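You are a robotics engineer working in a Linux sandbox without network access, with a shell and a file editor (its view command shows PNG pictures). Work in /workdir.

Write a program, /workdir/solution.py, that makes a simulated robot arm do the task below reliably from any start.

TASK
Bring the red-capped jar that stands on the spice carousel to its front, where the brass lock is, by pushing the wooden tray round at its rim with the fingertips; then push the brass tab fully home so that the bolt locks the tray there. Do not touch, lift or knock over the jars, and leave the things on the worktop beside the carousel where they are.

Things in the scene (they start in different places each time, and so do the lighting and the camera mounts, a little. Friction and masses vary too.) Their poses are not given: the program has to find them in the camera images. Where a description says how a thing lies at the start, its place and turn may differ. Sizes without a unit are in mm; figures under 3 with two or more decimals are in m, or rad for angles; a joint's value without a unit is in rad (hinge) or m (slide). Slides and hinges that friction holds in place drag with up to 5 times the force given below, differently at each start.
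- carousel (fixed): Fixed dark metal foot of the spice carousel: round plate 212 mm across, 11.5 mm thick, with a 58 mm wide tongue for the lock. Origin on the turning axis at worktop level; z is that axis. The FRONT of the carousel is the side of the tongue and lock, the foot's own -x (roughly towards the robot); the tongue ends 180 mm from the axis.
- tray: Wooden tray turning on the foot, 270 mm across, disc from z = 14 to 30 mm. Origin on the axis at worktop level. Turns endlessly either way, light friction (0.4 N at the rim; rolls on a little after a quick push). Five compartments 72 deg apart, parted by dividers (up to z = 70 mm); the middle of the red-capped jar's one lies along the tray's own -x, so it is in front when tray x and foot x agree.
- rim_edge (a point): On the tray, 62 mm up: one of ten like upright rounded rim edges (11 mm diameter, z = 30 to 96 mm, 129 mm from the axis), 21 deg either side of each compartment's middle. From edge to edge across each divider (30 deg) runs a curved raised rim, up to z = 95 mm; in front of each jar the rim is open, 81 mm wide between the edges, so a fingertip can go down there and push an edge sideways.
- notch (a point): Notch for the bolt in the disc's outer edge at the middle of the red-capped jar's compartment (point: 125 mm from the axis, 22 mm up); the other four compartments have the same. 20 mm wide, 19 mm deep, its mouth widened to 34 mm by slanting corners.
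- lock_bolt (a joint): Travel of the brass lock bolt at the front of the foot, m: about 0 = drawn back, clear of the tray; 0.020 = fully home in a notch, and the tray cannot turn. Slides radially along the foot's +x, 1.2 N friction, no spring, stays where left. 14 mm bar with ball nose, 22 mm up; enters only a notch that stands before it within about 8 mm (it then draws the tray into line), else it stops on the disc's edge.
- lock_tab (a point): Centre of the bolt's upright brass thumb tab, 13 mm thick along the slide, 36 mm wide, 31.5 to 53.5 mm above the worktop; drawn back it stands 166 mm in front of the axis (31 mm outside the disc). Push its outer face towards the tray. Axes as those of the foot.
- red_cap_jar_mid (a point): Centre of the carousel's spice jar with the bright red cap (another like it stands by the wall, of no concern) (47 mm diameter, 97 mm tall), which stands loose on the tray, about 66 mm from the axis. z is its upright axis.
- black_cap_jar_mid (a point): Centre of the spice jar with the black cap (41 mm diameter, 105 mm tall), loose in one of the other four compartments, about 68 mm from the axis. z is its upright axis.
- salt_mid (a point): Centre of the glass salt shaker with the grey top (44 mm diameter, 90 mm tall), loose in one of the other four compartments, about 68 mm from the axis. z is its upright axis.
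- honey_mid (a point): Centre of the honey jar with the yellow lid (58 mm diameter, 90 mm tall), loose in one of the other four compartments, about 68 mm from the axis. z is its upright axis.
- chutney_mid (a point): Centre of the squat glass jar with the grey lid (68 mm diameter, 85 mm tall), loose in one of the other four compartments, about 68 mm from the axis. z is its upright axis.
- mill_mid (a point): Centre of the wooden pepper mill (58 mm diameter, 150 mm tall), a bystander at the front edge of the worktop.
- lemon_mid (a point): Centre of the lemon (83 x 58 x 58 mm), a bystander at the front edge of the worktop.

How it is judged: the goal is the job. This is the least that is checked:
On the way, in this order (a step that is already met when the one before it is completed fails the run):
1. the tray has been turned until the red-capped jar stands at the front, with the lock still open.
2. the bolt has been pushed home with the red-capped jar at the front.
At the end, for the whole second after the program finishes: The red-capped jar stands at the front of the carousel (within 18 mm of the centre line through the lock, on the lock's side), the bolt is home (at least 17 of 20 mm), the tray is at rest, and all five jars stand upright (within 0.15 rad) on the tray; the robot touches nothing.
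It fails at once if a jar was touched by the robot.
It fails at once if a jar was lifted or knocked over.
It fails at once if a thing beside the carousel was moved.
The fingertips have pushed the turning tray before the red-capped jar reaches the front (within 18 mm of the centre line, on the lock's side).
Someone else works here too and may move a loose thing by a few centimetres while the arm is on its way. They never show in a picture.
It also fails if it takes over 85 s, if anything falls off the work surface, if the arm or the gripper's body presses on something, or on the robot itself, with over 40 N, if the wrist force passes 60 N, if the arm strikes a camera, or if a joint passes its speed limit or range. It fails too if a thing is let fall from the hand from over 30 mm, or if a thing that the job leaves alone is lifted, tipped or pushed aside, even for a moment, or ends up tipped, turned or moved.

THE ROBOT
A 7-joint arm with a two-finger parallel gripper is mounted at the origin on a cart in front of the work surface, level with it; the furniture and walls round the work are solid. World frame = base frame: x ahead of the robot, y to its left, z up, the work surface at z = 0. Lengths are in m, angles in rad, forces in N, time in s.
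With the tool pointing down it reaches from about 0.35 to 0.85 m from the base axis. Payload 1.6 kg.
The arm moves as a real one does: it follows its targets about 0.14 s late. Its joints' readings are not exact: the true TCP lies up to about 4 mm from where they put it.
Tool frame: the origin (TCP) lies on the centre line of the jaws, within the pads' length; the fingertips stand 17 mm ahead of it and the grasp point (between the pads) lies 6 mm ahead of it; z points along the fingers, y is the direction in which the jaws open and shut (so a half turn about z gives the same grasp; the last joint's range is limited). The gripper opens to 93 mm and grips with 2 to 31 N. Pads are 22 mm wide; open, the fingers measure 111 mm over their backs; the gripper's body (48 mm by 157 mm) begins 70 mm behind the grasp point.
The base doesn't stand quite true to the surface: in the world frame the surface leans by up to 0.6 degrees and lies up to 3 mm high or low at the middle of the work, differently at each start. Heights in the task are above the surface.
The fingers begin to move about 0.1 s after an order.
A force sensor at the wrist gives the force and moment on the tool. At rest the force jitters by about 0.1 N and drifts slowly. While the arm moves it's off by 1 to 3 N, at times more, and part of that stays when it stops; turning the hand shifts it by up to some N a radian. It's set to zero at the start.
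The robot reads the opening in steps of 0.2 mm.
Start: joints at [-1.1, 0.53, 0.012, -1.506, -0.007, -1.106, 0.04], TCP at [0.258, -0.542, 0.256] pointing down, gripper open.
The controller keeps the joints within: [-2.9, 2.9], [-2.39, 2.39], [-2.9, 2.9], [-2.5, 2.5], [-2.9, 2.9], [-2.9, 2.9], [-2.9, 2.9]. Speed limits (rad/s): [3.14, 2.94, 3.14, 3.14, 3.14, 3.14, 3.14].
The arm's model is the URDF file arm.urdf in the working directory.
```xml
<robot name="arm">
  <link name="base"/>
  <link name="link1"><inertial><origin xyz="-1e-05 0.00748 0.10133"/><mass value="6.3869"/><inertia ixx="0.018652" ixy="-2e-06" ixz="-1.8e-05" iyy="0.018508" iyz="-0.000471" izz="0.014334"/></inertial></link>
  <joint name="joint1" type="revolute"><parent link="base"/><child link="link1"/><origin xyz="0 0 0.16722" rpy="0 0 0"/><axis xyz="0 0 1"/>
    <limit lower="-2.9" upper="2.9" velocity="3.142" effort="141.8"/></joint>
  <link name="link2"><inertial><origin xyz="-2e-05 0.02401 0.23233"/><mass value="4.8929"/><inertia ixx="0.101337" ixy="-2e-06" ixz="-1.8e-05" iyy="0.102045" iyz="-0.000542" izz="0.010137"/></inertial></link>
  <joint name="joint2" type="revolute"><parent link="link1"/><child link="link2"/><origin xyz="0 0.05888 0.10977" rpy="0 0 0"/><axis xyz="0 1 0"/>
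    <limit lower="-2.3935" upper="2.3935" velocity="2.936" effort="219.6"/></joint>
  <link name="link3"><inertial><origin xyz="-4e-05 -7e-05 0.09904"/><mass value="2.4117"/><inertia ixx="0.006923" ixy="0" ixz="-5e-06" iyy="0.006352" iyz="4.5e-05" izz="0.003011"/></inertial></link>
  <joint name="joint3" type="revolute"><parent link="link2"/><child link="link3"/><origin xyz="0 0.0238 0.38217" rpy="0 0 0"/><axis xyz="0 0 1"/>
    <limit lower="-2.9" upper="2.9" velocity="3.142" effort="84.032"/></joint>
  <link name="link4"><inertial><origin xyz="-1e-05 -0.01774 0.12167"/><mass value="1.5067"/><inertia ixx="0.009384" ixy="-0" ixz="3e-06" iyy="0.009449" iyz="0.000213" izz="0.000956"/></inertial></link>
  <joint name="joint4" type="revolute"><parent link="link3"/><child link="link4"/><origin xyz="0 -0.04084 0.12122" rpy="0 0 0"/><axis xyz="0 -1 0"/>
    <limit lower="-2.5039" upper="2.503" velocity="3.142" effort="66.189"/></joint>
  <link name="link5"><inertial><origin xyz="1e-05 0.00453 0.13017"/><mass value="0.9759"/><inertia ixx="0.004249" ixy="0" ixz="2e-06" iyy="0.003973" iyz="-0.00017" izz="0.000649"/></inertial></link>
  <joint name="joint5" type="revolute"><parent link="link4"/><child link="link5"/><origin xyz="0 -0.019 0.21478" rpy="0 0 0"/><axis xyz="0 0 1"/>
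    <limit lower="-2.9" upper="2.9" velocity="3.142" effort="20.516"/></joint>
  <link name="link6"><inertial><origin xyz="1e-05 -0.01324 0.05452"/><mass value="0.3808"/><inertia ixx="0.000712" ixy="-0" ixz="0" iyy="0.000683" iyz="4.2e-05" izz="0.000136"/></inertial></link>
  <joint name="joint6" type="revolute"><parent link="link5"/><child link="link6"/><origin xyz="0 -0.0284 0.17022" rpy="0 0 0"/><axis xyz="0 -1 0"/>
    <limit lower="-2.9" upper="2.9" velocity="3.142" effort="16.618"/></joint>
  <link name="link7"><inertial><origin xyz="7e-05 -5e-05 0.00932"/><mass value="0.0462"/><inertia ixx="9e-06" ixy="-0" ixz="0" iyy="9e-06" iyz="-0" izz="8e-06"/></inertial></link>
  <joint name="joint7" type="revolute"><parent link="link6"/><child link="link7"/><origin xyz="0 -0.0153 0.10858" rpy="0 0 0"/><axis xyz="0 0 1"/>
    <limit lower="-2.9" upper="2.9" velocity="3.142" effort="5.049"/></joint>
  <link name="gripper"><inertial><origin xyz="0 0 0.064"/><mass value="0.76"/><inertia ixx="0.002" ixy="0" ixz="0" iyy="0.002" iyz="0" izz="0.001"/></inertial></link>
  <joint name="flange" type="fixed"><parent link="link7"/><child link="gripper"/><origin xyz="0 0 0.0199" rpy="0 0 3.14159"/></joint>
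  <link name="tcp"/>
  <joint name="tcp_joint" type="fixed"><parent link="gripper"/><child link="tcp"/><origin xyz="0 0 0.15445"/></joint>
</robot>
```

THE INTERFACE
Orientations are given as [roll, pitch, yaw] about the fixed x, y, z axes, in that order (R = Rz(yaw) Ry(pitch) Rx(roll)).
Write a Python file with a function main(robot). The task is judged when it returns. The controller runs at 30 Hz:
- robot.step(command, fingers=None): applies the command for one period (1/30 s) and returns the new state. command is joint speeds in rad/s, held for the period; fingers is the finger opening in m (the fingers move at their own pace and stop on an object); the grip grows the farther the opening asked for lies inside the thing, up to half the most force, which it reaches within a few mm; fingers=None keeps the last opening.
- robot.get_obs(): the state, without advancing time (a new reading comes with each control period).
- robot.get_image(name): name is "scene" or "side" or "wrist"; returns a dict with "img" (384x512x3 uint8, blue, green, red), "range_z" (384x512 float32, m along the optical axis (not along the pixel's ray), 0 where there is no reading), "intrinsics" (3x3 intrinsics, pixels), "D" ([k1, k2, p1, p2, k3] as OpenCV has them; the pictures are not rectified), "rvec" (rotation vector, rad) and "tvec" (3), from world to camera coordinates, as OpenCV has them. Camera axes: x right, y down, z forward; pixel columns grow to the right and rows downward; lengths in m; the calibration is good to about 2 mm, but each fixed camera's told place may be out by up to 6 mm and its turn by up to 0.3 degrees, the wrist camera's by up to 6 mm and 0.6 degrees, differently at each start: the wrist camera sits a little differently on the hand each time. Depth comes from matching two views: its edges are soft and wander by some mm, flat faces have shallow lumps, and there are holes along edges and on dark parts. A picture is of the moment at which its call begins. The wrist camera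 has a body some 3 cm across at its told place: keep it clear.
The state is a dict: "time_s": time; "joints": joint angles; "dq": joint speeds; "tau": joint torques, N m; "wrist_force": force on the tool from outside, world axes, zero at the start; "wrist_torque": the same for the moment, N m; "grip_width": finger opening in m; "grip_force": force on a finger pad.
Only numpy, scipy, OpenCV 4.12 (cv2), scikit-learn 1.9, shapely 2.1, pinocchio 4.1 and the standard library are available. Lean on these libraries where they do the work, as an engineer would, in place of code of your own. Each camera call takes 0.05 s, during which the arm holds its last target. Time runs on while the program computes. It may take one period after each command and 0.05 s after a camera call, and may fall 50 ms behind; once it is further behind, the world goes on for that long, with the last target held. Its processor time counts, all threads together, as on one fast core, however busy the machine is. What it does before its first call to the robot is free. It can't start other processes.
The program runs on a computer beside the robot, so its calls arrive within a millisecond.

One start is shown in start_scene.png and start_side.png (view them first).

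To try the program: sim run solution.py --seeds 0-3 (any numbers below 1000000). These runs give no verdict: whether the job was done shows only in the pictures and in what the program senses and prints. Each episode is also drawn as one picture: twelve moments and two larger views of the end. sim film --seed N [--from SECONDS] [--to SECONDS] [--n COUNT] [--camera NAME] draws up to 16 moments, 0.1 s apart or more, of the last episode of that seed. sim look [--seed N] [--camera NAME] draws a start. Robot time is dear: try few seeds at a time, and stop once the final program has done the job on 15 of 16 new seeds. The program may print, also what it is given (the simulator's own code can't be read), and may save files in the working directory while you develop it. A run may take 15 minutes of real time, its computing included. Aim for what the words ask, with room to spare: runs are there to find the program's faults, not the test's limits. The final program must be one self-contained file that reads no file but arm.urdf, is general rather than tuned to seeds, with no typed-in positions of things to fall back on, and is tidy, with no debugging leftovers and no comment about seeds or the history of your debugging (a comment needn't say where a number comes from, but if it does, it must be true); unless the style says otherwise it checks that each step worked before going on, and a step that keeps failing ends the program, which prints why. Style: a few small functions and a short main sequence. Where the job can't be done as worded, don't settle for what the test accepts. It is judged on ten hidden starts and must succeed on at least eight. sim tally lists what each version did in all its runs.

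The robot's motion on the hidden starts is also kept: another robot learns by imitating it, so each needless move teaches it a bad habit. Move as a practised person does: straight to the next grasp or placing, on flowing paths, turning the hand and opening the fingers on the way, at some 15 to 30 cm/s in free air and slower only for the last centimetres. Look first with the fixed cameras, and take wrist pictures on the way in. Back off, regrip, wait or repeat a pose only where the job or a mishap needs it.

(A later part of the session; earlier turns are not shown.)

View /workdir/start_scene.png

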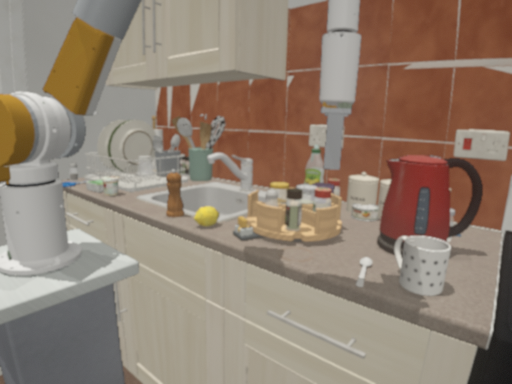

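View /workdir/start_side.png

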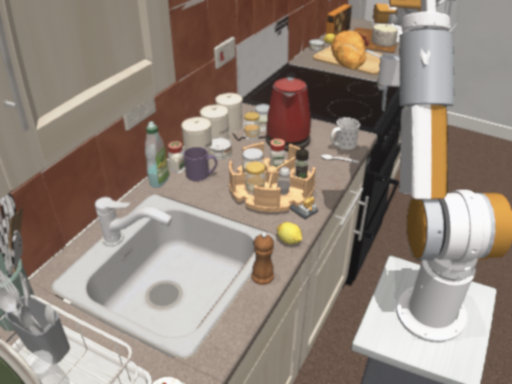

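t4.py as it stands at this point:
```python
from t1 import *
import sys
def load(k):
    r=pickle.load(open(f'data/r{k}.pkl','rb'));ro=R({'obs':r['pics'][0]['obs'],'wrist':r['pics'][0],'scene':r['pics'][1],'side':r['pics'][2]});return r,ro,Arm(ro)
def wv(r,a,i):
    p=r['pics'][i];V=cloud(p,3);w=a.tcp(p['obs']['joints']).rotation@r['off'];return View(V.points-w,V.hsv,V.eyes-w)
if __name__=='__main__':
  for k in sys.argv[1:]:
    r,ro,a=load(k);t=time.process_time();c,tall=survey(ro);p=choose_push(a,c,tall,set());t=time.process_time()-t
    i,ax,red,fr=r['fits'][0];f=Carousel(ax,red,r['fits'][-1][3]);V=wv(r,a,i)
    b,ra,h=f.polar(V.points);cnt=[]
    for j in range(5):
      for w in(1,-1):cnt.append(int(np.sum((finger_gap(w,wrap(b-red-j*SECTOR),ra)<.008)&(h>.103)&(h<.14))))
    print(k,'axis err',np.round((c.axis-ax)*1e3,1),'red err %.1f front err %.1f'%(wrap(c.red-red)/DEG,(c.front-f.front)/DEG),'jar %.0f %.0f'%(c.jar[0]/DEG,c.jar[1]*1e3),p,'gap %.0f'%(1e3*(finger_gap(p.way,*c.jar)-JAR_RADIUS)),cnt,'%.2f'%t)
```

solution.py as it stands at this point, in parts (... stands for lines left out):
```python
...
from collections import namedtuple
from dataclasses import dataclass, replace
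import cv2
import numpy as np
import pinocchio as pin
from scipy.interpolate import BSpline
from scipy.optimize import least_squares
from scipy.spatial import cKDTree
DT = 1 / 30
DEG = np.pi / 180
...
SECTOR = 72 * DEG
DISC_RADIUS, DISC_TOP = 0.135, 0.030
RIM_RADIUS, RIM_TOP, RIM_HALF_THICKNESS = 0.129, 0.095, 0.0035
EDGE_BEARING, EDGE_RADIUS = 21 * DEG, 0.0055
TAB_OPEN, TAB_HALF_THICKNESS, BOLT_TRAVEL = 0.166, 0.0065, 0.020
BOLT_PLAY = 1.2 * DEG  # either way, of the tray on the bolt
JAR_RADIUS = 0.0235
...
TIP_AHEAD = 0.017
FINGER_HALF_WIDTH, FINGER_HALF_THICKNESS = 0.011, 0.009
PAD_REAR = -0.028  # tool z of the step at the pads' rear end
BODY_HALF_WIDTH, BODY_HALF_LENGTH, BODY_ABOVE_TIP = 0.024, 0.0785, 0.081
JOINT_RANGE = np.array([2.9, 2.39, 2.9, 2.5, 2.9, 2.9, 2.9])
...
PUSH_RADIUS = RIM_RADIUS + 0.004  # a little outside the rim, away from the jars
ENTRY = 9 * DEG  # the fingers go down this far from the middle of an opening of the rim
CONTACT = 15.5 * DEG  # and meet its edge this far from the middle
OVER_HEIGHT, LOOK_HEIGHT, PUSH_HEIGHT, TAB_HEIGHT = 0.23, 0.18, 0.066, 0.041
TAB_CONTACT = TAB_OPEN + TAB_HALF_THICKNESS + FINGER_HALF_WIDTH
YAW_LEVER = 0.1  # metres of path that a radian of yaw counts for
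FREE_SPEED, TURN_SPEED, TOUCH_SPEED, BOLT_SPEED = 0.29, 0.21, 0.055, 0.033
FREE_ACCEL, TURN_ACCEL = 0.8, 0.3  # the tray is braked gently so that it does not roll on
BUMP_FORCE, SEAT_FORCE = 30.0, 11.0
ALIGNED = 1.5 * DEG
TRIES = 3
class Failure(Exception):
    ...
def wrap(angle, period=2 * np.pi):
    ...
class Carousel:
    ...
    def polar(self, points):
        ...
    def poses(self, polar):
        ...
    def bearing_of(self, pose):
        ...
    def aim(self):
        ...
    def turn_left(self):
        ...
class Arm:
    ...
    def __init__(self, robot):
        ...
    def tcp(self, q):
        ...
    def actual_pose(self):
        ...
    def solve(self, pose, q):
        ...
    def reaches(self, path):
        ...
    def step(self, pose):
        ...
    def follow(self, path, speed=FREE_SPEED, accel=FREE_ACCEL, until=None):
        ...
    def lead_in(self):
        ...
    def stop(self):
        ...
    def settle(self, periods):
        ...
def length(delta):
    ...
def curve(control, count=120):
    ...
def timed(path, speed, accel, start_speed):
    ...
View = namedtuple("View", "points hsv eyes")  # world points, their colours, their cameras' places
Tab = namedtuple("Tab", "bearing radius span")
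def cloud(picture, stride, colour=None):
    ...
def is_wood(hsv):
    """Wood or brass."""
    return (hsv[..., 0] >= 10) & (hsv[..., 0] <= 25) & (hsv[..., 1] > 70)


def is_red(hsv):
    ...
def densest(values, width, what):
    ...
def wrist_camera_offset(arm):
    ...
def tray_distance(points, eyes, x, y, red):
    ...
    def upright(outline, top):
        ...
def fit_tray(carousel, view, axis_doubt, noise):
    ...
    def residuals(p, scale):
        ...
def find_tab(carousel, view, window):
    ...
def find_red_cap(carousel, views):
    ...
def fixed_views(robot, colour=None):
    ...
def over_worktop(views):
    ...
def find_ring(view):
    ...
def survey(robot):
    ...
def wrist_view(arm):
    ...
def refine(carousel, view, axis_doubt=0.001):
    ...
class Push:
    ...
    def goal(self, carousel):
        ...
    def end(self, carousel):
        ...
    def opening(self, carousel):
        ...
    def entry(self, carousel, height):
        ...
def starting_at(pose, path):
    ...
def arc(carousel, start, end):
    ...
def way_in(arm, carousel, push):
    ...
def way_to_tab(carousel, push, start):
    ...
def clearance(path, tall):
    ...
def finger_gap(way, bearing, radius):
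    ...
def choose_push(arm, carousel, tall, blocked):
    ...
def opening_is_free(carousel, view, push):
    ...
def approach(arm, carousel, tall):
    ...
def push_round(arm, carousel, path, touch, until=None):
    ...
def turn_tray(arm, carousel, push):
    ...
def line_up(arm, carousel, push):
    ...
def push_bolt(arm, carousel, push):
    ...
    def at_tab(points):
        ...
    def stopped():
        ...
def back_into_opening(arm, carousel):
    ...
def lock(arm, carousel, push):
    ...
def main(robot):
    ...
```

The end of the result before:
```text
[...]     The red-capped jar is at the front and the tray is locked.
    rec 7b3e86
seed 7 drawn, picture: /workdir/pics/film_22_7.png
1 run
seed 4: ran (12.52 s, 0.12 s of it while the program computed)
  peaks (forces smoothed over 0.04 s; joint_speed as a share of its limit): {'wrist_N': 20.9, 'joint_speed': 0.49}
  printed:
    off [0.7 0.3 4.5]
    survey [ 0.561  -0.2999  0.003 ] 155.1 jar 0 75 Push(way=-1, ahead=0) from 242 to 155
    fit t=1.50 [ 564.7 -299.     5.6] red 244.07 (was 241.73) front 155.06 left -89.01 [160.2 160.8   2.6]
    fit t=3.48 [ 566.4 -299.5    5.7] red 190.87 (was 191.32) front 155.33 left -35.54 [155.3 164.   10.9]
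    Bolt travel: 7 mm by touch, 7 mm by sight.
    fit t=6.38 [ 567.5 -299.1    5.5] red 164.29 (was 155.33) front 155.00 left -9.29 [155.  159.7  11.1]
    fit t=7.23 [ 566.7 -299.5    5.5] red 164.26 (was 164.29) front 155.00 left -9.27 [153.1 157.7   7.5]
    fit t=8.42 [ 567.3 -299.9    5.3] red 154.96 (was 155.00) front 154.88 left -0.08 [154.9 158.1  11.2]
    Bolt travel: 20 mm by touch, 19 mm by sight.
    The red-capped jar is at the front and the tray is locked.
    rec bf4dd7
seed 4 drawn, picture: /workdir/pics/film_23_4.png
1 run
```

```bash
cd /workdir; sed -i 's/(hsv\[..., 0\] <= 25)/(hsv[..., 0] <= 30)/' solution.py; cat > t6.py <<'E'
from t4 import *
import glob
for f in sorted(glob.glob('data/[rf]??????.pkl')):
    r=pickle.load(open(f,'rb'));a=Arm(R({'obs':r['pics'][0]['obs']}));c=Carousel(*r['fits'][0][1:]);P=[]
    for cm,ob in r['log']:a.obs=ob;P.append(a.actual_pose()[:3])
    b,ra,h=c.polar(np.array(P));print(f,'min tip h over r<120: %s'%(np.round(h[ra<.12].min()*1e3) if (ra<.12).any() else None),'min r below 140: %.1f'%(ra[h<.14].min()*1e3),'min h %.1f'%(h.min()*1e3))
r,ro,a=load('987554');c=Carousel(*r['fits'][0][1:]);V=wv(r,a,r['fits'][0][0]);b,ra,h=c.polar(V.points)
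m=(finger_gap(-1,wrap(b-c.red-4*SECTOR),ra)<.011)&(h>.103)&(h<.14);print(np.c_[wrap(b-c.red-4*SECTOR)/DEG,ra,h,V.hsv][m])
E
python t6.py; OMP_NUM_THREADS=1 python t4.py $(ls data/r*.pkl | cut -c7-12) | cut -c1-130; cat solution.py; awk 'length>100' solution.py
```

```text
data/f7b3e86.pkl min tip h over r<120: 154.0 min r below 140: 128.5 min h 40.5
data/f8910d8.pkl min tip h over r<120: 208.0 min r below 140: 130.4 min h 44.2
data/fbf4dd7.pkl min tip h over r<120: None min r below 140: 129.5 min h 39.8
data/r0dd3c0.pkl min tip h over r<120: None min r below 140: 132.4 min h 40.4
data/r45e6cc.pkl min tip h over r<120: None min r below 140: 132.0 min h 41.6
data/r60afc8.pkl min tip h over r<120: None min r below 140: 128.0 min h 40.0
data/r7b3e86.pkl min tip h over r<120: 154.0 min r below 140: 128.5 min h 39.3
data/r8910d8.pkl min tip h over r<120: None min r below 140: 132.3 min h 44.0
data/r90e251.pkl min tip h over r<120: 175.0 min r below 140: 131.4 min h 39.2
data/r910d1c.pkl min tip h over r<120: None min r below 140: 131.8 min h 40.7
data/r987554.pkl min tip h over r<120: None min r below 140: 127.7 min h 38.9
data/rbf4dd7.pkl min tip h over r<120: None min r below 140: 127.5 min h 39.9
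[[-13.7114   0.1117   0.1207  18.     117.     109.    ]
 [-16.678    0.1178   0.1061  18.     110.     109.    ]
 [-15.9377   0.1185   0.1048  17.     109.     110.    ]
 [-13.5776   0.1185   0.1065  19.     103.      92.    ]
 [-13.2382   0.1198   0.1033  18.     111.     101.    ]
 [ -7.5118   0.112    0.1263  38.      43.      48.    ]
 [ -9.2562   0.1158   0.1113  38.      54.      52.    ]
 [ -5.6731   0.1148   0.1156  50.      14.      55.    ]]
0dd3c0 axis err [-2.6 -0.3 -4.4] red err -2.6 front err 1.4 jar -6 94 Push(way=-1, ahead=1) gap 5 [0, 3, 0, 0, 0, 0, 0, 0, 0, 0] 0
45e6cc axis err [ 1.6 -1.3 -0.7] red err 1.0 front err -0.0 jar -9 63 Push(way=-1, ahead=1) gap 35 [0, 0, 0, 0, 0, 0, 0, 0, 0, 0] 
60afc8 axis err [-3.4 -6.  -0.8] red err -0.9 front err -0.8 jar 8 78 Push(way=-1, ahead=1) gap 22 [0, 0, 0, 0, 0, 0, 0, 0, 0, 0] 
7b3e86 axis err [-7.1 -0.9 -0.9] red err -1.9 front err -1.3 jar 1 75 Push(way=1, ahead=0) gap 23 [0, 0, 0, 0, 0, 0, 0, 0, 0, 0] 0
8910d8 axis err [-8.4  1.1 -3.4] red err -0.8 front err -0.1 jar 4 86 Push(way=-1, ahead=1) gap 14 [43, 7, 0, 0, 0, 0, 0, 0, 0, 0]
90e251 axis err [-4.7 -5.3 -2.4] red err -0.9 front err -0.3 jar -11 95 Push(way=1, ahead=1) gap 12 [0, 0, 0, 0, 0, 0, 0, 0, 0, 0]
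910d1c axis err [3.  4.4 1.3] red err -2.4 front err 1.4 jar 0 72 Push(way=-1, ahead=0) gap 27 [0, 0, 0, 0, 0, 0, 0, 0, 0, 0] 0.43
987554 axis err [0.1 3.  3.3] red err 0.6 front err -0.0 jar -12 84 Push(way=-1, ahead=1) gap 14 [0, 0, 0, 0, 0, 0, 0, 0, 0, 6] 0.
bf4dd7 axis err [-3.8 -0.6 -2.6] red err -2.1 front err 0.1 jar 0 75 Push(way=-1, ahead=0) gap 24 [0, 0, 0, 0, 0, 0, 0, 0, 0, 0] 0
"""Turn the spice carousel until the red-capped jar is at the front, then lock it.

The shut fingers go down into an opening of the rim, push one rim edge round in a single
arc, swing out to the brass tab and push it home. The hand points down throughout, with the
wrist camera on the side of the carousel's axis.

A pose is (x, y, z, yaw) of the fingertips. A polar point is (bearing, radius, height) about
the carousel's axis, the height counted from the worktop.
"""
from collections import namedtuple
from dataclasses import dataclass, replace

import cv2
import numpy as np
import pinocchio as pin
from scipy.interpolate import BSpline
from scipy.optimize import least_squares
from scipy.spatial import cKDTree

DT = 1 / 30
DEG = np.pi / 180

# Carousel
SECTOR = 72 * DEG
DISC_RADIUS, DISC_TOP = 0.135, 0.030
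RIM_RADIUS, RIM_TOP, RIM_HALF_THICKNESS = 0.129, 0.095, 0.0035
EDGE_BEARING, EDGE_RADIUS = 21 * DEG, 0.0055
TAB_OPEN, TAB_HALF_THICKNESS, BOLT_TRAVEL = 0.166, 0.0065, 0.020
BOLT_PLAY = 1.2 * DEG  # either way, of the tray on the bolt
JAR_RADIUS = 0.0235

# Hand
TIP_AHEAD = 0.017
FINGER_HALF_WIDTH, FINGER_HALF_THICKNESS = 0.011, 0.009
PAD_REAR = -0.028  # tool z of the step at the pads' rear end
BODY_HALF_WIDTH, BODY_HALF_LENGTH, BODY_ABOVE_TIP = 0.024, 0.0785, 0.081
JOINT_RANGE = np.array([2.9, 2.39, 2.9, 2.5, 2.9, 2.9, 2.9])

# Motion
PUSH_RADIUS = RIM_RADIUS + 0.004  # a little outside the rim, away from the jars
ENTRY = 9 * DEG  # the fingers go down this far from the middle of an opening of the rim
CONTACT = 15.5 * DEG  # and meet its edge this far from the middle
OVER_HEIGHT, LOOK_HEIGHT, PUSH_HEIGHT, TAB_HEIGHT = 0.23, 0.18, 0.066, 0.041
TAB_CONTACT = TAB_OPEN + TAB_HALF_THICKNESS + FINGER_HALF_WIDTH
YAW_LEVER = 0.1  # metres of path that a radian of yaw counts for
FREE_SPEED, TURN_SPEED, TOUCH_SPEED, BOLT_SPEED = 0.29, 0.21, 0.055, 0.033
FREE_ACCEL, TURN_ACCEL = 0.8, 0.3  # the tray is braked gently so that it does not roll on
BUMP_FORCE, SEAT_FORCE = 30.0, 11.0
ALIGNED = 1.5 * DEG
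TRIES = 3


class Failure(Exception):
    """A step did not work; the message says why."""


def wrap(angle, period=2 * np.pi):
    return (angle + period / 2) % period - period / 2


@dataclass
class Carousel:
    axis: np.ndarray  # x, y and the worktop's height
    red: float  # bearing of the middle of the red-capped jar's compartment
    front: float  # bearing of the lock
    jar: tuple = (0.0, 0.0)  # the red-capped jar's bearing from its compartment's middle, and radius

    def polar(self, points):
        x, y, z = (points - self.axis).T
        return np.arctan2(y, x), np.hypot(x, y), z

    def poses(self, polar):
        bearing, radius, height = np.atleast_2d(polar).T
        offset = np.c_[radius * np.cos(bearing), radius * np.sin(bearing), height]
        return np.c_[self.axis + offset, bearing - np.pi]

    def bearing_of(self, pose):
        """Bearing of a pose, on the same winding as its yaw."""
        return pose[3] + np.pi + wrap(self.polar(pose[:3])[0] - pose[3] - np.pi)

    def aim(self):
        """Where red is to end: at the lock, using the bolt's play to centre a jar that is off."""
        bearing, radius = self.jar
        return self.front - np.sign(bearing) * BOLT_PLAY * (abs(bearing * radius) > 0.008)

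    def turn_left(self):
        return wrap(self.aim() - self.red)


# ---------------------------------------------------------------- motion

class Arm:
    """Follows fingertip paths and keeps track of the commanded state."""

    def __init__(self, robot):
        self.model = pin.buildModelFromUrdf("arm.urdf")
        self.data = self.model.createData()
        self.frame = self.model.getFrameId("tcp")
        self.robot = robot
        self.obs = robot.get_obs()
        self.q = np.array(self.obs["joints"])
        self.pose, self.velocity = np.zeros(4), np.zeros(4)
        self.pose = self.actual_pose()
        self.camera_offset = np.zeros(3)

    def tcp(self, q):
        pin.framesForwardKinematics(self.model, self.data, q)
        return self.data.oMf[self.frame].copy()

    def actual_pose(self):
        """The pose by the joints' readings, which trails the commanded one."""
        tcp = self.tcp(self.obs["joints"])
        yaw = np.arctan2(tcp.rotation[1, 0], tcp.rotation[0, 0])
        return np.r_[tcp.act(np.array([0, 0, TIP_AHEAD])), self.pose[3] + wrap(yaw - self.pose[3])]

    def solve(self, pose, q):
        """Joints for a pose close to q; the upper arm's roll stays as it is."""
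        q, moving = q.copy(), [0, 1, 3, 4, 5, 6]
        rotation = pin.rpy.rpyToMatrix(np.pi, 0, pose[3])
        for _ in range(3):
            tcp = self.tcp(q)
            error = np.r_[pose[:3] + [0, 0, TIP_AHEAD] - tcp.translation,
                          pin.log3(rotation @ tcp.rotation.T)]
            jacobian = pin.computeFrameJacobian(self.model, self.data, q, self.frame,
                                                pin.LOCAL_WORLD_ALIGNED)
            q[moving] += np.linalg.solve(jacobian[:, moving], error)
        return q

    def reaches(self, path):
        q = self.q
        for pose in path:
            q = self.solve(pose, q)
            if np.any(np.abs(q) > JOINT_RANGE - 0.15) or q[3] > -0.5:
                return False
        return True

    def step(self, pose):
        q = self.solve(pose, self.q)
        if np.any(np.abs(q) > JOINT_RANGE) or np.abs(q - self.q).max() > 2.8 * DT:
            raise Failure("the path is beyond the joints' range or speed")
        self.obs = self.robot.step((q - self.q) / DT, fingers=0.0)
        self.q, self.velocity, self.pose = q, (pose - self.pose) / DT, pose

    def follow(self, path, speed=FREE_SPEED, accel=FREE_ACCEL, until=None):
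        """Runs along the path to its end, or leaves off at speed once until() is true."""
        for pose in timed(path, speed, accel, length(self.velocity)):
            self.step(pose)
            if until and until():
                return
            if np.linalg.norm(self.obs["wrist_force"]) > BUMP_FORCE:
                raise Failure("the hand ran into something")

    def lead_in(self):
        """First control points of a curve that carries on from the present motion."""
        return [self.pose, self.pose + 0.07 * self.velocity]

    def stop(self):
        for share in np.linspace(1, 0, 8)[1:, None] * self.velocity:
            self.step(self.pose + share * DT)

    def settle(self, periods):
        for _ in range(periods):
            self.step(self.pose)


def length(delta):
    return np.linalg.norm(delta * [1, 1, 1, YAW_LEVER], axis=-1)


def curve(control, count=120):
    """Smooth curve from the first control point to the last that rounds off the others."""
    control = np.array(control, float)
    degree = min(2, len(control) - 1)
    knots = np.r_[[0] * degree, np.linspace(0, 1, len(control) - degree + 1), [1] * degree]
    return BSpline(knots, control, degree)(np.linspace(0, 1, count))


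def timed(path, speed, accel, start_speed):
    """One pose per control period, within the speed and acceleration given per path point."""
    steps = np.diff(path, axis=0)
    ds = np.maximum(length(steps), 1e-9)
    bend = length(np.diff(steps / ds[:, None], axis=0)) / ((ds[1:] + ds[:-1]) / 2)
    v = np.minimum(speed, np.r_[np.inf, np.sqrt(FREE_ACCEL / (bend + 1e-9)), 0])
    gain = 2 * np.broadcast_to(accel, v.shape)[1:] * ds
    for i in reversed(range(len(ds))):
        v[i] = min(v[i], np.sqrt(v[i + 1] ** 2 + gain[i]))
    v[0] = start_speed
    for i in range(len(ds)):
        v[i + 1] = min(v[i + 1], np.sqrt(v[i] ** 2 + gain[i]))
    t = np.r_[0, np.cumsum(2 * ds / (v[1:] + v[:-1]))]
    ticks = np.arange(DT, t[-1] + DT, DT)
    return np.column_stack([np.interp(ticks, t, column) for column in path.T])


# ---------------------------------------------------------------- perception

View = namedtuple("View", "points hsv eyes")  # world points, their colours, their cameras' places
Tab = namedtuple("Tab", "bearing radius span")


def cloud(picture, stride, colour=None):
    """The points of every stride-th pixel, optionally only those of one colour."""
    depth = picture["range_z"][::stride, ::stride]
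    hsv = cv2.cvtColor(picture["img"], cv2.COLOR_BGR2HSV)[::stride, ::stride]
    rows, columns = np.nonzero((depth > 0) & (colour(hsv) if colour else True))
    if len(rows) == 0:
        raise Failure("a camera shows nothing of use")
    pixels = np.c_[columns, rows][:, None] * float(stride)
    rays = cv2.undistortPoints(pixels, picture["intrinsics"], picture["D"])[:, 0]
    points = np.c_[rays, np.ones(len(rays))] * depth[rows, columns, None]
    rotation, shift = cv2.Rodrigues(picture["rvec"])[0], np.ravel(picture["tvec"])
    eyes = np.broadcast_to(-shift @ rotation, points.shape)
    return View(points @ rotation + eyes, hsv[rows, columns], eyes)


def is_wood(hsv):
    """Wood or brass."""
    return (hsv[..., 0] >= 10) & (hsv[..., 0] <= 30) & (hsv[..., 1] > 70)


def is_red(hsv):
    return ((hsv[..., 0] <= 6) | (hsv[..., 0] >= 172)) & (hsv[..., 1] > 110) & (hsv[..., 2] > 60)


def densest(values, width, what):
    """Centre of the densest cluster of values."""
    if len(values) < 10:
        raise Failure(f"cannot see {what}")
    grid = np.arange(values.min(), values.max() + width, width / 8)
    return grid[np.exp(-0.5 * ((values - grid[:, None]) / width) ** 2).sum(1).argmax()]


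def wrist_camera_offset(arm):
    """How far, in tool axes, the wrist camera misplaces the open fingers."""
    points = cloud(arm.robot.get_image("wrist"), 2).points
    tcp, half_open = arm.tcp(arm.obs["joints"]), arm.obs["grip_width"] / 2
    x, y, z = ((points - tcp.translation) @ tcp.rotation).T
    pads = (z > -0.018) & (z < 0) & (np.abs(x) < 0.018)
    middle = np.mean([densest(y[pads & side], 0.0008, "a finger pad") for side in (y < 0, y > 0)])
    behind_pad = np.abs(y - middle) - half_open
    flank = (z > -0.045) & (z < 0) & (x > 0) & (behind_pad > 0.003) & (behind_pad < 0.012)
    side = densest(x[flank], 0.0008, "the fingers' flanks")
    step = ((np.abs(z - PAD_REAR) < 0.011) & (np.abs(behind_pad - 0.0015) < 0.001)
            & (np.abs(side - x - FINGER_HALF_WIDTH) < 0.008))
    rear = densest(z[step], 0.0008, "the pads' rear ends")
    return np.array([side - FINGER_HALF_WIDTH, middle, rear - PAD_REAR])


def tray_distance(points, eyes, x, y, red):
    """Distance of points to the disc, the rim edges and the rim's face turned to the camera."""
    dx, dy, z = points[:, 0] - x, points[:, 1] - y, points[:, 2]
    radius, bearing = np.hypot(dx, dy), np.abs(wrap(np.arctan2(dy, dx) - red, SECTOR))
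    along, across = radius * np.cos(bearing), radius * np.sin(bearing)

    def upright(outline, top):
        beyond = np.hypot(np.maximum(outline, 0), np.maximum(z - top, 0))
        return beyond + np.minimum(np.maximum(outline, z - top), 0)

    notch = np.minimum(along - 0.116, np.maximum(0.010 - across, (along - 0.117 - across) * 0.7))
    disc = upright(np.maximum(radius - DISC_RADIUS, notch), DISC_TOP)
    edge = np.hypot(along - RIM_RADIUS * np.cos(EDGE_BEARING),
                    across - RIM_RADIUS * np.sin(EDGE_BEARING)) - EDGE_RADIUS
    facing = np.sign(dx * (eyes[:, 0] - points[:, 0]) + dy * (eyes[:, 1] - points[:, 1]))
    wall = facing * (radius - RIM_RADIUS) - RIM_HALF_THICKNESS
    rim = upright(np.where(bearing > EDGE_BEARING, np.minimum(wall, edge), edge), RIM_TOP)
    return np.where(np.abs(disc) < np.abs(rim), disc, rim)


def fit_tray(carousel, view, axis_doubt, noise):
    """Fits the axis and the tray's turn, the latter within half a compartment."""
    _, radius, height = carousel.polar(view.points)
    worktop = view.points[(radius > 0.14) & (radius < 0.22) & (np.abs(height) < 0.012), 2]
    wood = np.flatnonzero((radius > 0.100) & (radius < 0.148) & (height > 0.018) & (height < 0.11)
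                          & is_wood(view.hsv))
    if len(wood) < 150 or len(worktop) < 50:
        raise Failure("cannot see the tray")
    level, wood = np.median(worktop), wood[::len(wood) // 800 + 1]
    points, eyes = view.points[wood] - [0, 0, level], view.eyes[wood]

    def residuals(p, scale):
        distance = tray_distance(points, eyes, *p) / scale
        return np.r_[distance / np.sqrt(1 + distance ** 2), (p[:2] - carousel.axis[:2]) / axis_doubt]

    starts = [np.r_[carousel.axis[:2], carousel.red + turn] for turn in np.arange(-36, 36, 4) * DEG]
    best = min(starts, key=lambda p: np.sum(residuals(p, 0.008) ** 2))
< truncated lines 315-327 >
... (np.abs(bearing) < window)
             & (radius > 0.139) & (radius < 0.185) & (height > 0.035) & (height < 0.062))
    if brass.sum() < 10:
        return None
    brass &= np.abs(bearing - densest(bearing[brass], 5 * DEG, "the tab")) < 11 * DEG
    left, right = np.percentile(bearing[brass], [5, 95])
    top = brass & (height >= np.median(height[brass]))
    return Tab(carousel.front + (left + right) / 2, np.median(radius[top]), right - left)


def find_red_cap(carousel, views):
    """Bearing and radius of the red cap, from where the fixed cameras' lines of sight cross."""
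    rows, values = [], []
    for view in views:
        _, radius, height = carousel.polar(view.points)
        cap = view.points[is_red(view.hsv) & (radius < 0.135) & (height > 0.095) & (height < 0.14)]
        if len(cap) < 10:
            continue
        sight = (np.median(cap, axis=0) - view.eyes[0])[:2]
        along = sight / np.linalg.norm(sight)
        across = np.array([-along[1], along[0]])
        offsets = cap[:, :2] @ across
        own = np.abs(offsets - densest(offsets, 0.015, "the red cap")) < 1.3 * JAR_RADIUS
        rows += [across, along / 8]  # depth is far less sure than direction
        values += [np.percentile(offsets[own], [5, 95]).mean(),
                   (np.median(cap[own, :2] @ along) + JAR_RADIUS / 2) / 8]
    if not rows:
        raise Failure("cannot see the red cap")
    centre = np.linalg.lstsq(np.array(rows), np.array(values), rcond=None)[0]
    return carousel.polar(np.r_[centre, 0])[:2]


def fixed_views(robot, colour=None):
    return [cloud(robot.get_image(name), 1, colour) for name in ("scene", "side")]


def over_worktop(views):
    """The views' points that lie within reach and not far above the worktop, as one view."""
    kept = [(np.hypot(*v.points[:, :2].T) < 1.1) & (v.points[:, 2] > -0.015) & (v.points[:, 2] < 0.3)
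            for v in views]
    return View(*(np.vstack([a[keep] for a, keep in zip(part, kept)]) for part in zip(*views)))


def find_ring(view):
    """Centre of the ring of wood that the tray's rim makes in plan."""
    cell, extent = 0.004, 1.1
    wood = view.points[is_wood(view.hsv) & (view.points[:, 2] > 0.012) & (view.points[:, 2] < RIM_TOP)]
    bins = np.arange(-extent, extent + cell, cell)
    occupied = np.minimum(np.histogram2d(wood[:, 0], wood[:, 1], (bins, bins))[0], 3)
    radius = np.hypot(*np.mgrid[-44:45, -44:45]) * cell
    ring = np.exp(-0.5 * ((radius - RIM_RADIUS) / 0.005) ** 2) - 0.5 * (abs(radius - 0.16) < 0.015)
    votes = cv2.filter2D(occupied, -1, ring)
    return bins[list(np.unravel_index(votes.argmax(), votes.shape))] + cell / 2


def survey(robot):
    """The carousel as the fixed cameras see it, and a plan view of the tall things around it."""
    views = fixed_views(robot)
    view = over_worktop(views)
    centre = find_ring(view)
    carousel = Carousel(np.r_[centre, 0], 0, np.arctan2(-centre[1], -centre[0]) % (2 * np.pi))
    carousel.red = find_red_cap(carousel, views)[0]
    carousel = fit_tray(carousel, view, axis_doubt=0.005, noise=0.005)
    tab = find_tab(carousel, view, 90 * DEG)
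    if tab is None:
        raise Failure("cannot see the lock")
    bearing, radius = find_red_cap(carousel, views)
    carousel = replace(carousel, front=tab.bearing, jar=(wrap(bearing - carousel.red), radius))
    _, radius, height = carousel.polar(view.points)
    tall = (radius > 0.15) & (height > PUSH_HEIGHT + BODY_ABOVE_TIP - 0.02)
    return carousel, cKDTree(view.points[tall, :2])


def wrist_view(arm):
    view = cloud(arm.robot.get_image("wrist"), 3)
    shift = arm.tcp(arm.obs["joints"]).rotation @ arm.camera_offset
    return View(view.points - shift, view.hsv, view.eyes - shift)


def refine(carousel, view, axis_doubt=0.001):
    """Updates the tray from a wrist view, and the lock too if all of its tab shows."""
    carousel = fit_tray(carousel, view, axis_doubt, noise=0.002)
    tab = find_tab(carousel, view, 20 * DEG)
    if tab and 10 * DEG < tab.span < 13.5 * DEG:
        carousel.front = tab.bearing
    return carousel


# ---------------------------------------------------------------- the job

@dataclass(frozen=True)
class Push:
    """A turn of the tray by one rim edge."""
    way: int  # +1 anticlockwise, -1 clockwise
    ahead: int  # how many compartments the opening used is ahead of the red-capped jar's

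    def goal(self, carousel):
        """Bearing of the opening's middle once the red-capped jar is at the front."""
        return carousel.aim() + self.way * self.ahead * SECTOR

    def end(self, carousel):
        """Bearing of the fingers then."""
        return self.goal(carousel) + self.way * CONTACT

    def opening(self, carousel):
        """Bearing of the opening's middle now."""
        return self.goal(carousel) - self.way * (self.way * carousel.turn_left() % (2 * np.pi))

    def entry(self, carousel, height):
        return carousel.poses([self.opening(carousel) + self.way * ENTRY, PUSH_RADIUS, height])[0]


def starting_at(pose, path):
    """The path with its first part bent over to begin at the pose."""
    return path + np.linspace(1, 0, len(path))[:, None] ** 2 * (pose - path[0])


def arc(carousel, start, end):
    bearings = np.linspace(start, end, int(abs(end - start) / (0.5 * DEG)) + 4)
    return carousel.poses([(bearing, PUSH_RADIUS, PUSH_HEIGHT) for bearing in bearings])


def way_in(arm, carousel, push):
    """From the hand's place over the jars and down to just above the rim."""
    over = push.entry(carousel, OVER_HEIGHT)
    rise = [np.r_[arm.pose[:2], over[2], arm.pose[3]]] if arm.pose[2] < LOOK_HEIGHT else []
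    return curve([arm.pose, *rise, over, push.entry(carousel, RIM_TOP + 0.02)])


def way_to_tab(carousel, push, start):
    """From the bearing start out of the opening, down behind the tab and on through its travel."""
    free = start - np.clip(start - push.goal(carousel), -4 * DEG, 4 * DEG)
    front, behind, high = carousel.front, TAB_CONTACT + 0.013, PUSH_HEIGHT + 0.012
    return carousel.poses(curve([
        (start, PUSH_RADIUS, PUSH_HEIGHT), (free, PUSH_RADIUS + 0.002, PUSH_HEIGHT + 0.004),
        (free, 0.175, high), (front, behind, high), (front, behind, TAB_HEIGHT),
        (front, TAB_CONTACT + 0.004, TAB_HEIGHT),
        (front, TAB_CONTACT - BOLT_TRAVEL - 0.014, TAB_HEIGHT)], 240))


def clearance(path, tall):
    """Least distance in plan from the gripper's body to the tall things, stray points aside."""
    low = path[path[:, 2] < LOOK_HEIGHT]
    sideways = BODY_HALF_LENGTH * np.c_[-np.sin(low[:, 3]), np.cos(low[:, 3])]
    body = np.vstack([low[:, :2] + share * sideways for share in (-1, 0, 1)])
    return tall.query(body, k=[12], distance_upper_bound=0.1)[0].min() - BODY_HALF_WIDTH


def finger_gap(way, bearing, radius):
    """Distance in plan from the fingers' place in an opening to points given about its middle."""
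    along = way * bearing
    aside = np.maximum(np.abs(along - (ENTRY + CONTACT) / 2) - (CONTACT - ENTRY) / 2, 0) * radius
    return np.hypot(np.maximum(aside - FINGER_HALF_THICKNESS, 0),
                    np.maximum(np.abs(radius - PUSH_RADIUS) - FINGER_HALF_WIDTH, 0))


def choose_push(arm, carousel, tall, blocked):
    """The shortest push that comes by the lock, within reach and clear of the things around."""
    options = []
    for push in {Push(way, ahead) for way in (1, -1) for ahead in range(3)} - blocked:
        start, end = push.opening(carousel), push.end(carousel)
        crowded = push.ahead == 0 and finger_gap(push.way, *carousel.jar) < JAR_RADIUS + 0.018
        if push.way * (start - carousel.front) < 45 * DEG and not crowded:
            spare = push.way * 8 * DEG  # the wrist camera may yet correct the opening's bearing
            path = np.vstack([way_in(arm, carousel, push), arc(carousel, start - spare, end),
                              way_to_tab(carousel, push, end)])[::10]
            options.append((length(np.diff(path, axis=0)).sum(), push, path))
    for _, push, path in sorted(options, key=lambda option: option[0]):
        if clearance(path, tall) > 0.025 and arm.reaches(path):
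            return push
    raise Failure("no opening of the rim can be pushed round safely")


def opening_is_free(carousel, view, push):
    """Whether no jar's top shows close to where the fingers go down and push."""
    bearing, radius, height = carousel.polar(view.points)
    gap = finger_gap(push.way, wrap(bearing - push.opening(carousel)), radius)
    return np.sum((gap < 0.011) & (height > RIM_TOP + 0.008) & (height < 0.14)) < 10


def approach(arm, carousel, tall):
    """Heads for an opening of the rim and measures the tray on the way in."""
    blocked = set()
    for _ in range(TRIES):
        push = choose_push(arm, carousel, tall, blocked)
        target = push.entry(carousel, LOOK_HEIGHT)
        arm.follow(way_in(arm, carousel, push),
                   until=lambda: arm.pose[2] < target[2] and arm.velocity[2] < 0
                   and length(arm.pose - target) < 0.1)
        view = wrist_view(arm)
        carousel = refine(carousel, view, axis_doubt=0.005)
        if opening_is_free(carousel, view, push):
            return carousel, push
        blocked.add(push)
        arm.stop()
    raise Failure("jars stand in the rim's openings")


def push_round(arm, carousel, path, touch, until=None):
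    """Follows a path that meets the rim edge at the bearing touch and pushes it on."""
    near = np.abs(path[:, 3] + np.pi - touch)
    low = path[:, 2] - carousel.axis[2] < RIM_TOP + 0.02
    speed = np.where(low & (near < 1.5 * DEG), TOUCH_SPEED, np.where(low, TURN_SPEED, FREE_SPEED))
    pushing = np.arange(len(path)) >= np.where(low, near, np.inf).argmin()
    arm.follow(path, speed, np.where(pushing, TURN_ACCEL, FREE_ACCEL), until)


def turn_tray(arm, carousel, push):
    """Goes down into the opening and pushes its edge round, measuring the lock in passing."""
    way, opening = push.way, push.opening(carousel)
    touch = opening + way * CONTACT
    sweep = arc(carousel, opening + way * (ENTRY + 4 * DEG), push.end(carousel))
    down = curve([*arm.lead_in(), push.entry(carousel, RIM_TOP + 0.04),
                  push.entry(carousel, RIM_TOP), push.entry(carousel, PUSH_HEIGHT), sweep[0]])
    # The tab shows best through the opening; a push that ends there looks over the rim instead.
    look_at = carousel.front + way * (24 * DEG if push.ahead else -12 * DEG)
    push_round(arm, carousel, np.vstack([down, sweep[1:]]), touch,
               until=lambda: arm.pose[2] < sweep[0, 2] + 0.001
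               and way * (carousel.bearing_of(arm.pose) - look_at) > 0)

    turned = way * max(0, way * (carousel.bearing_of(arm.actual_pose()) - touch))
    carousel = refine(replace(carousel, red=carousel.red + turned), wrist_view(arm))
    here, end = carousel.bearing_of(arm.pose), push.end(carousel)
    if way * (end - here) > 0:
        push_round(arm, carousel, starting_at(arm.pose, arc(carousel, here, end)), touch)
    return replace(carousel, red=carousel.aim())


def line_up(arm, carousel, push):
    """Checks that the red-capped jar's notch stands before the bolt, and nudges it there if not."""
    cap, _ = find_red_cap(carousel, fixed_views(arm.robot, is_red))
    if abs(wrap(cap - carousel.front)) > SECTOR / 2:
        raise Failure("the red-capped jar has not come to the front")
    for nudges in range(TRIES + 1):
        arm.settle(5 if nudges else 1)
        carousel = refine(carousel, wrist_view(arm))
        error = carousel.turn_left()
        if abs(error) < ALIGNED:
            return carousel
        if nudges < TRIES:
            end = push.goal(carousel) + np.sign(error) * CONTACT
            path = starting_at(arm.pose, arc(carousel, carousel.bearing_of(arm.pose), end))
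            push_round(arm, carousel, path, touch=end - error)
            carousel = replace(carousel, red=carousel.aim())
    raise Failure("the notch does not line up with the bolt")


def push_bolt(arm, carousel, push):
    """Pushes the tab until it stops, draws back, and says whether the bolt went home."""
    path = starting_at(arm.pose, way_to_tab(carousel, push, carousel.bearing_of(arm.pose)))
    outwards = np.array([np.cos(carousel.front), np.sin(carousel.front), 0])
    unloaded = [arm.obs["wrist_force"] @ outwards]

    def at_tab(points):
        _, radius, height = carousel.polar(points)
        return (height < TAB_HEIGHT + 0.005) & (radius < TAB_CONTACT + 0.003)

    def stopped():
        force = arm.obs["wrist_force"] @ outwards
        if not at_tab(arm.actual_pose()[:3]):
            unloaded.append(force)
        return force - np.median(unloaded[-8:]) > SEAT_FORCE

    arm.follow(path, np.where(at_tab(path[:, :3]), BOLT_SPEED, FREE_SPEED), until=stopped)
    seated, radius = stopped(), carousel.polar(arm.actual_pose()[:3])[1]
    arm.velocity[:] = 0
    away = [(carousel.front, radius + 0.02, TAB_HEIGHT), (carousel.front, radius + 0.025, 0.085)]
    arm.follow(curve([arm.pose, *carousel.poses(away)]))
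    arm.settle(3)
    tab = find_tab(carousel, wrist_view(arm), 20 * DEG)
    if tab is None:
        raise Failure("cannot see the tab")
    felt, seen = TAB_CONTACT - radius, TAB_OPEN - tab.radius
    print(f"Bolt travel: {1000 * felt:.0f} mm by touch, {1000 * seen:.0f} mm by sight.")
    return seated and min(felt, seen) > 0.75 * BOLT_TRAVEL


def back_into_opening(arm, carousel):
    """From above the tab into the opening at the front, ready for another nudge."""
    carousel = refine(carousel, wrist_view(arm))
    middle = carousel.aim() - carousel.turn_left()
    inside = [(middle, PUSH_RADIUS, 0.085), (middle, PUSH_RADIUS, PUSH_HEIGHT)]
    arm.follow(curve([arm.pose, *carousel.poses(inside)]), TURN_SPEED)
    return carousel, Push(way=1, ahead=0)


def lock(arm, carousel, push):
    for attempt in range(TRIES):
        if attempt:
            carousel, push = back_into_opening(arm, carousel)
        carousel = line_up(arm, carousel, push)
        if push_bolt(arm, carousel, push):
            return
    raise Failure("the bolt does not go home")


def main(robot):
    arm = Arm(robot)
    try:
        arm.camera_offset = wrist_camera_offset(arm)
        carousel, tall = survey(robot)
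        carousel, push = approach(arm, carousel, tall)
        carousel = turn_tray(arm, carousel, push)
        lock(arm, carousel, push)
        print("The red-capped jar is at the front and the tray is locked.")
    except Failure as failure:
        print(f"Stopped: {failure}.")
    jar: tuple = (0.0, 0.0)  # the red-capped jar's bearing from its compartment's middle, and radius
        return np.r_[distance / np.sqrt(1 + distance ** 2), (p[:2] - carousel.axis[:2]) / axis_doubt]
    kept = [(np.hypot(*v.points[:, :2].T) < 1.1) & (v.points[:, 2] > -0.015) & (v.points[:, 2] < 0.3)
    wood = view.points[is_wood(view.hsv) & (view.points[:, 2] > 0.012) & (view.points[:, 2] < RIM_TOP)]
```

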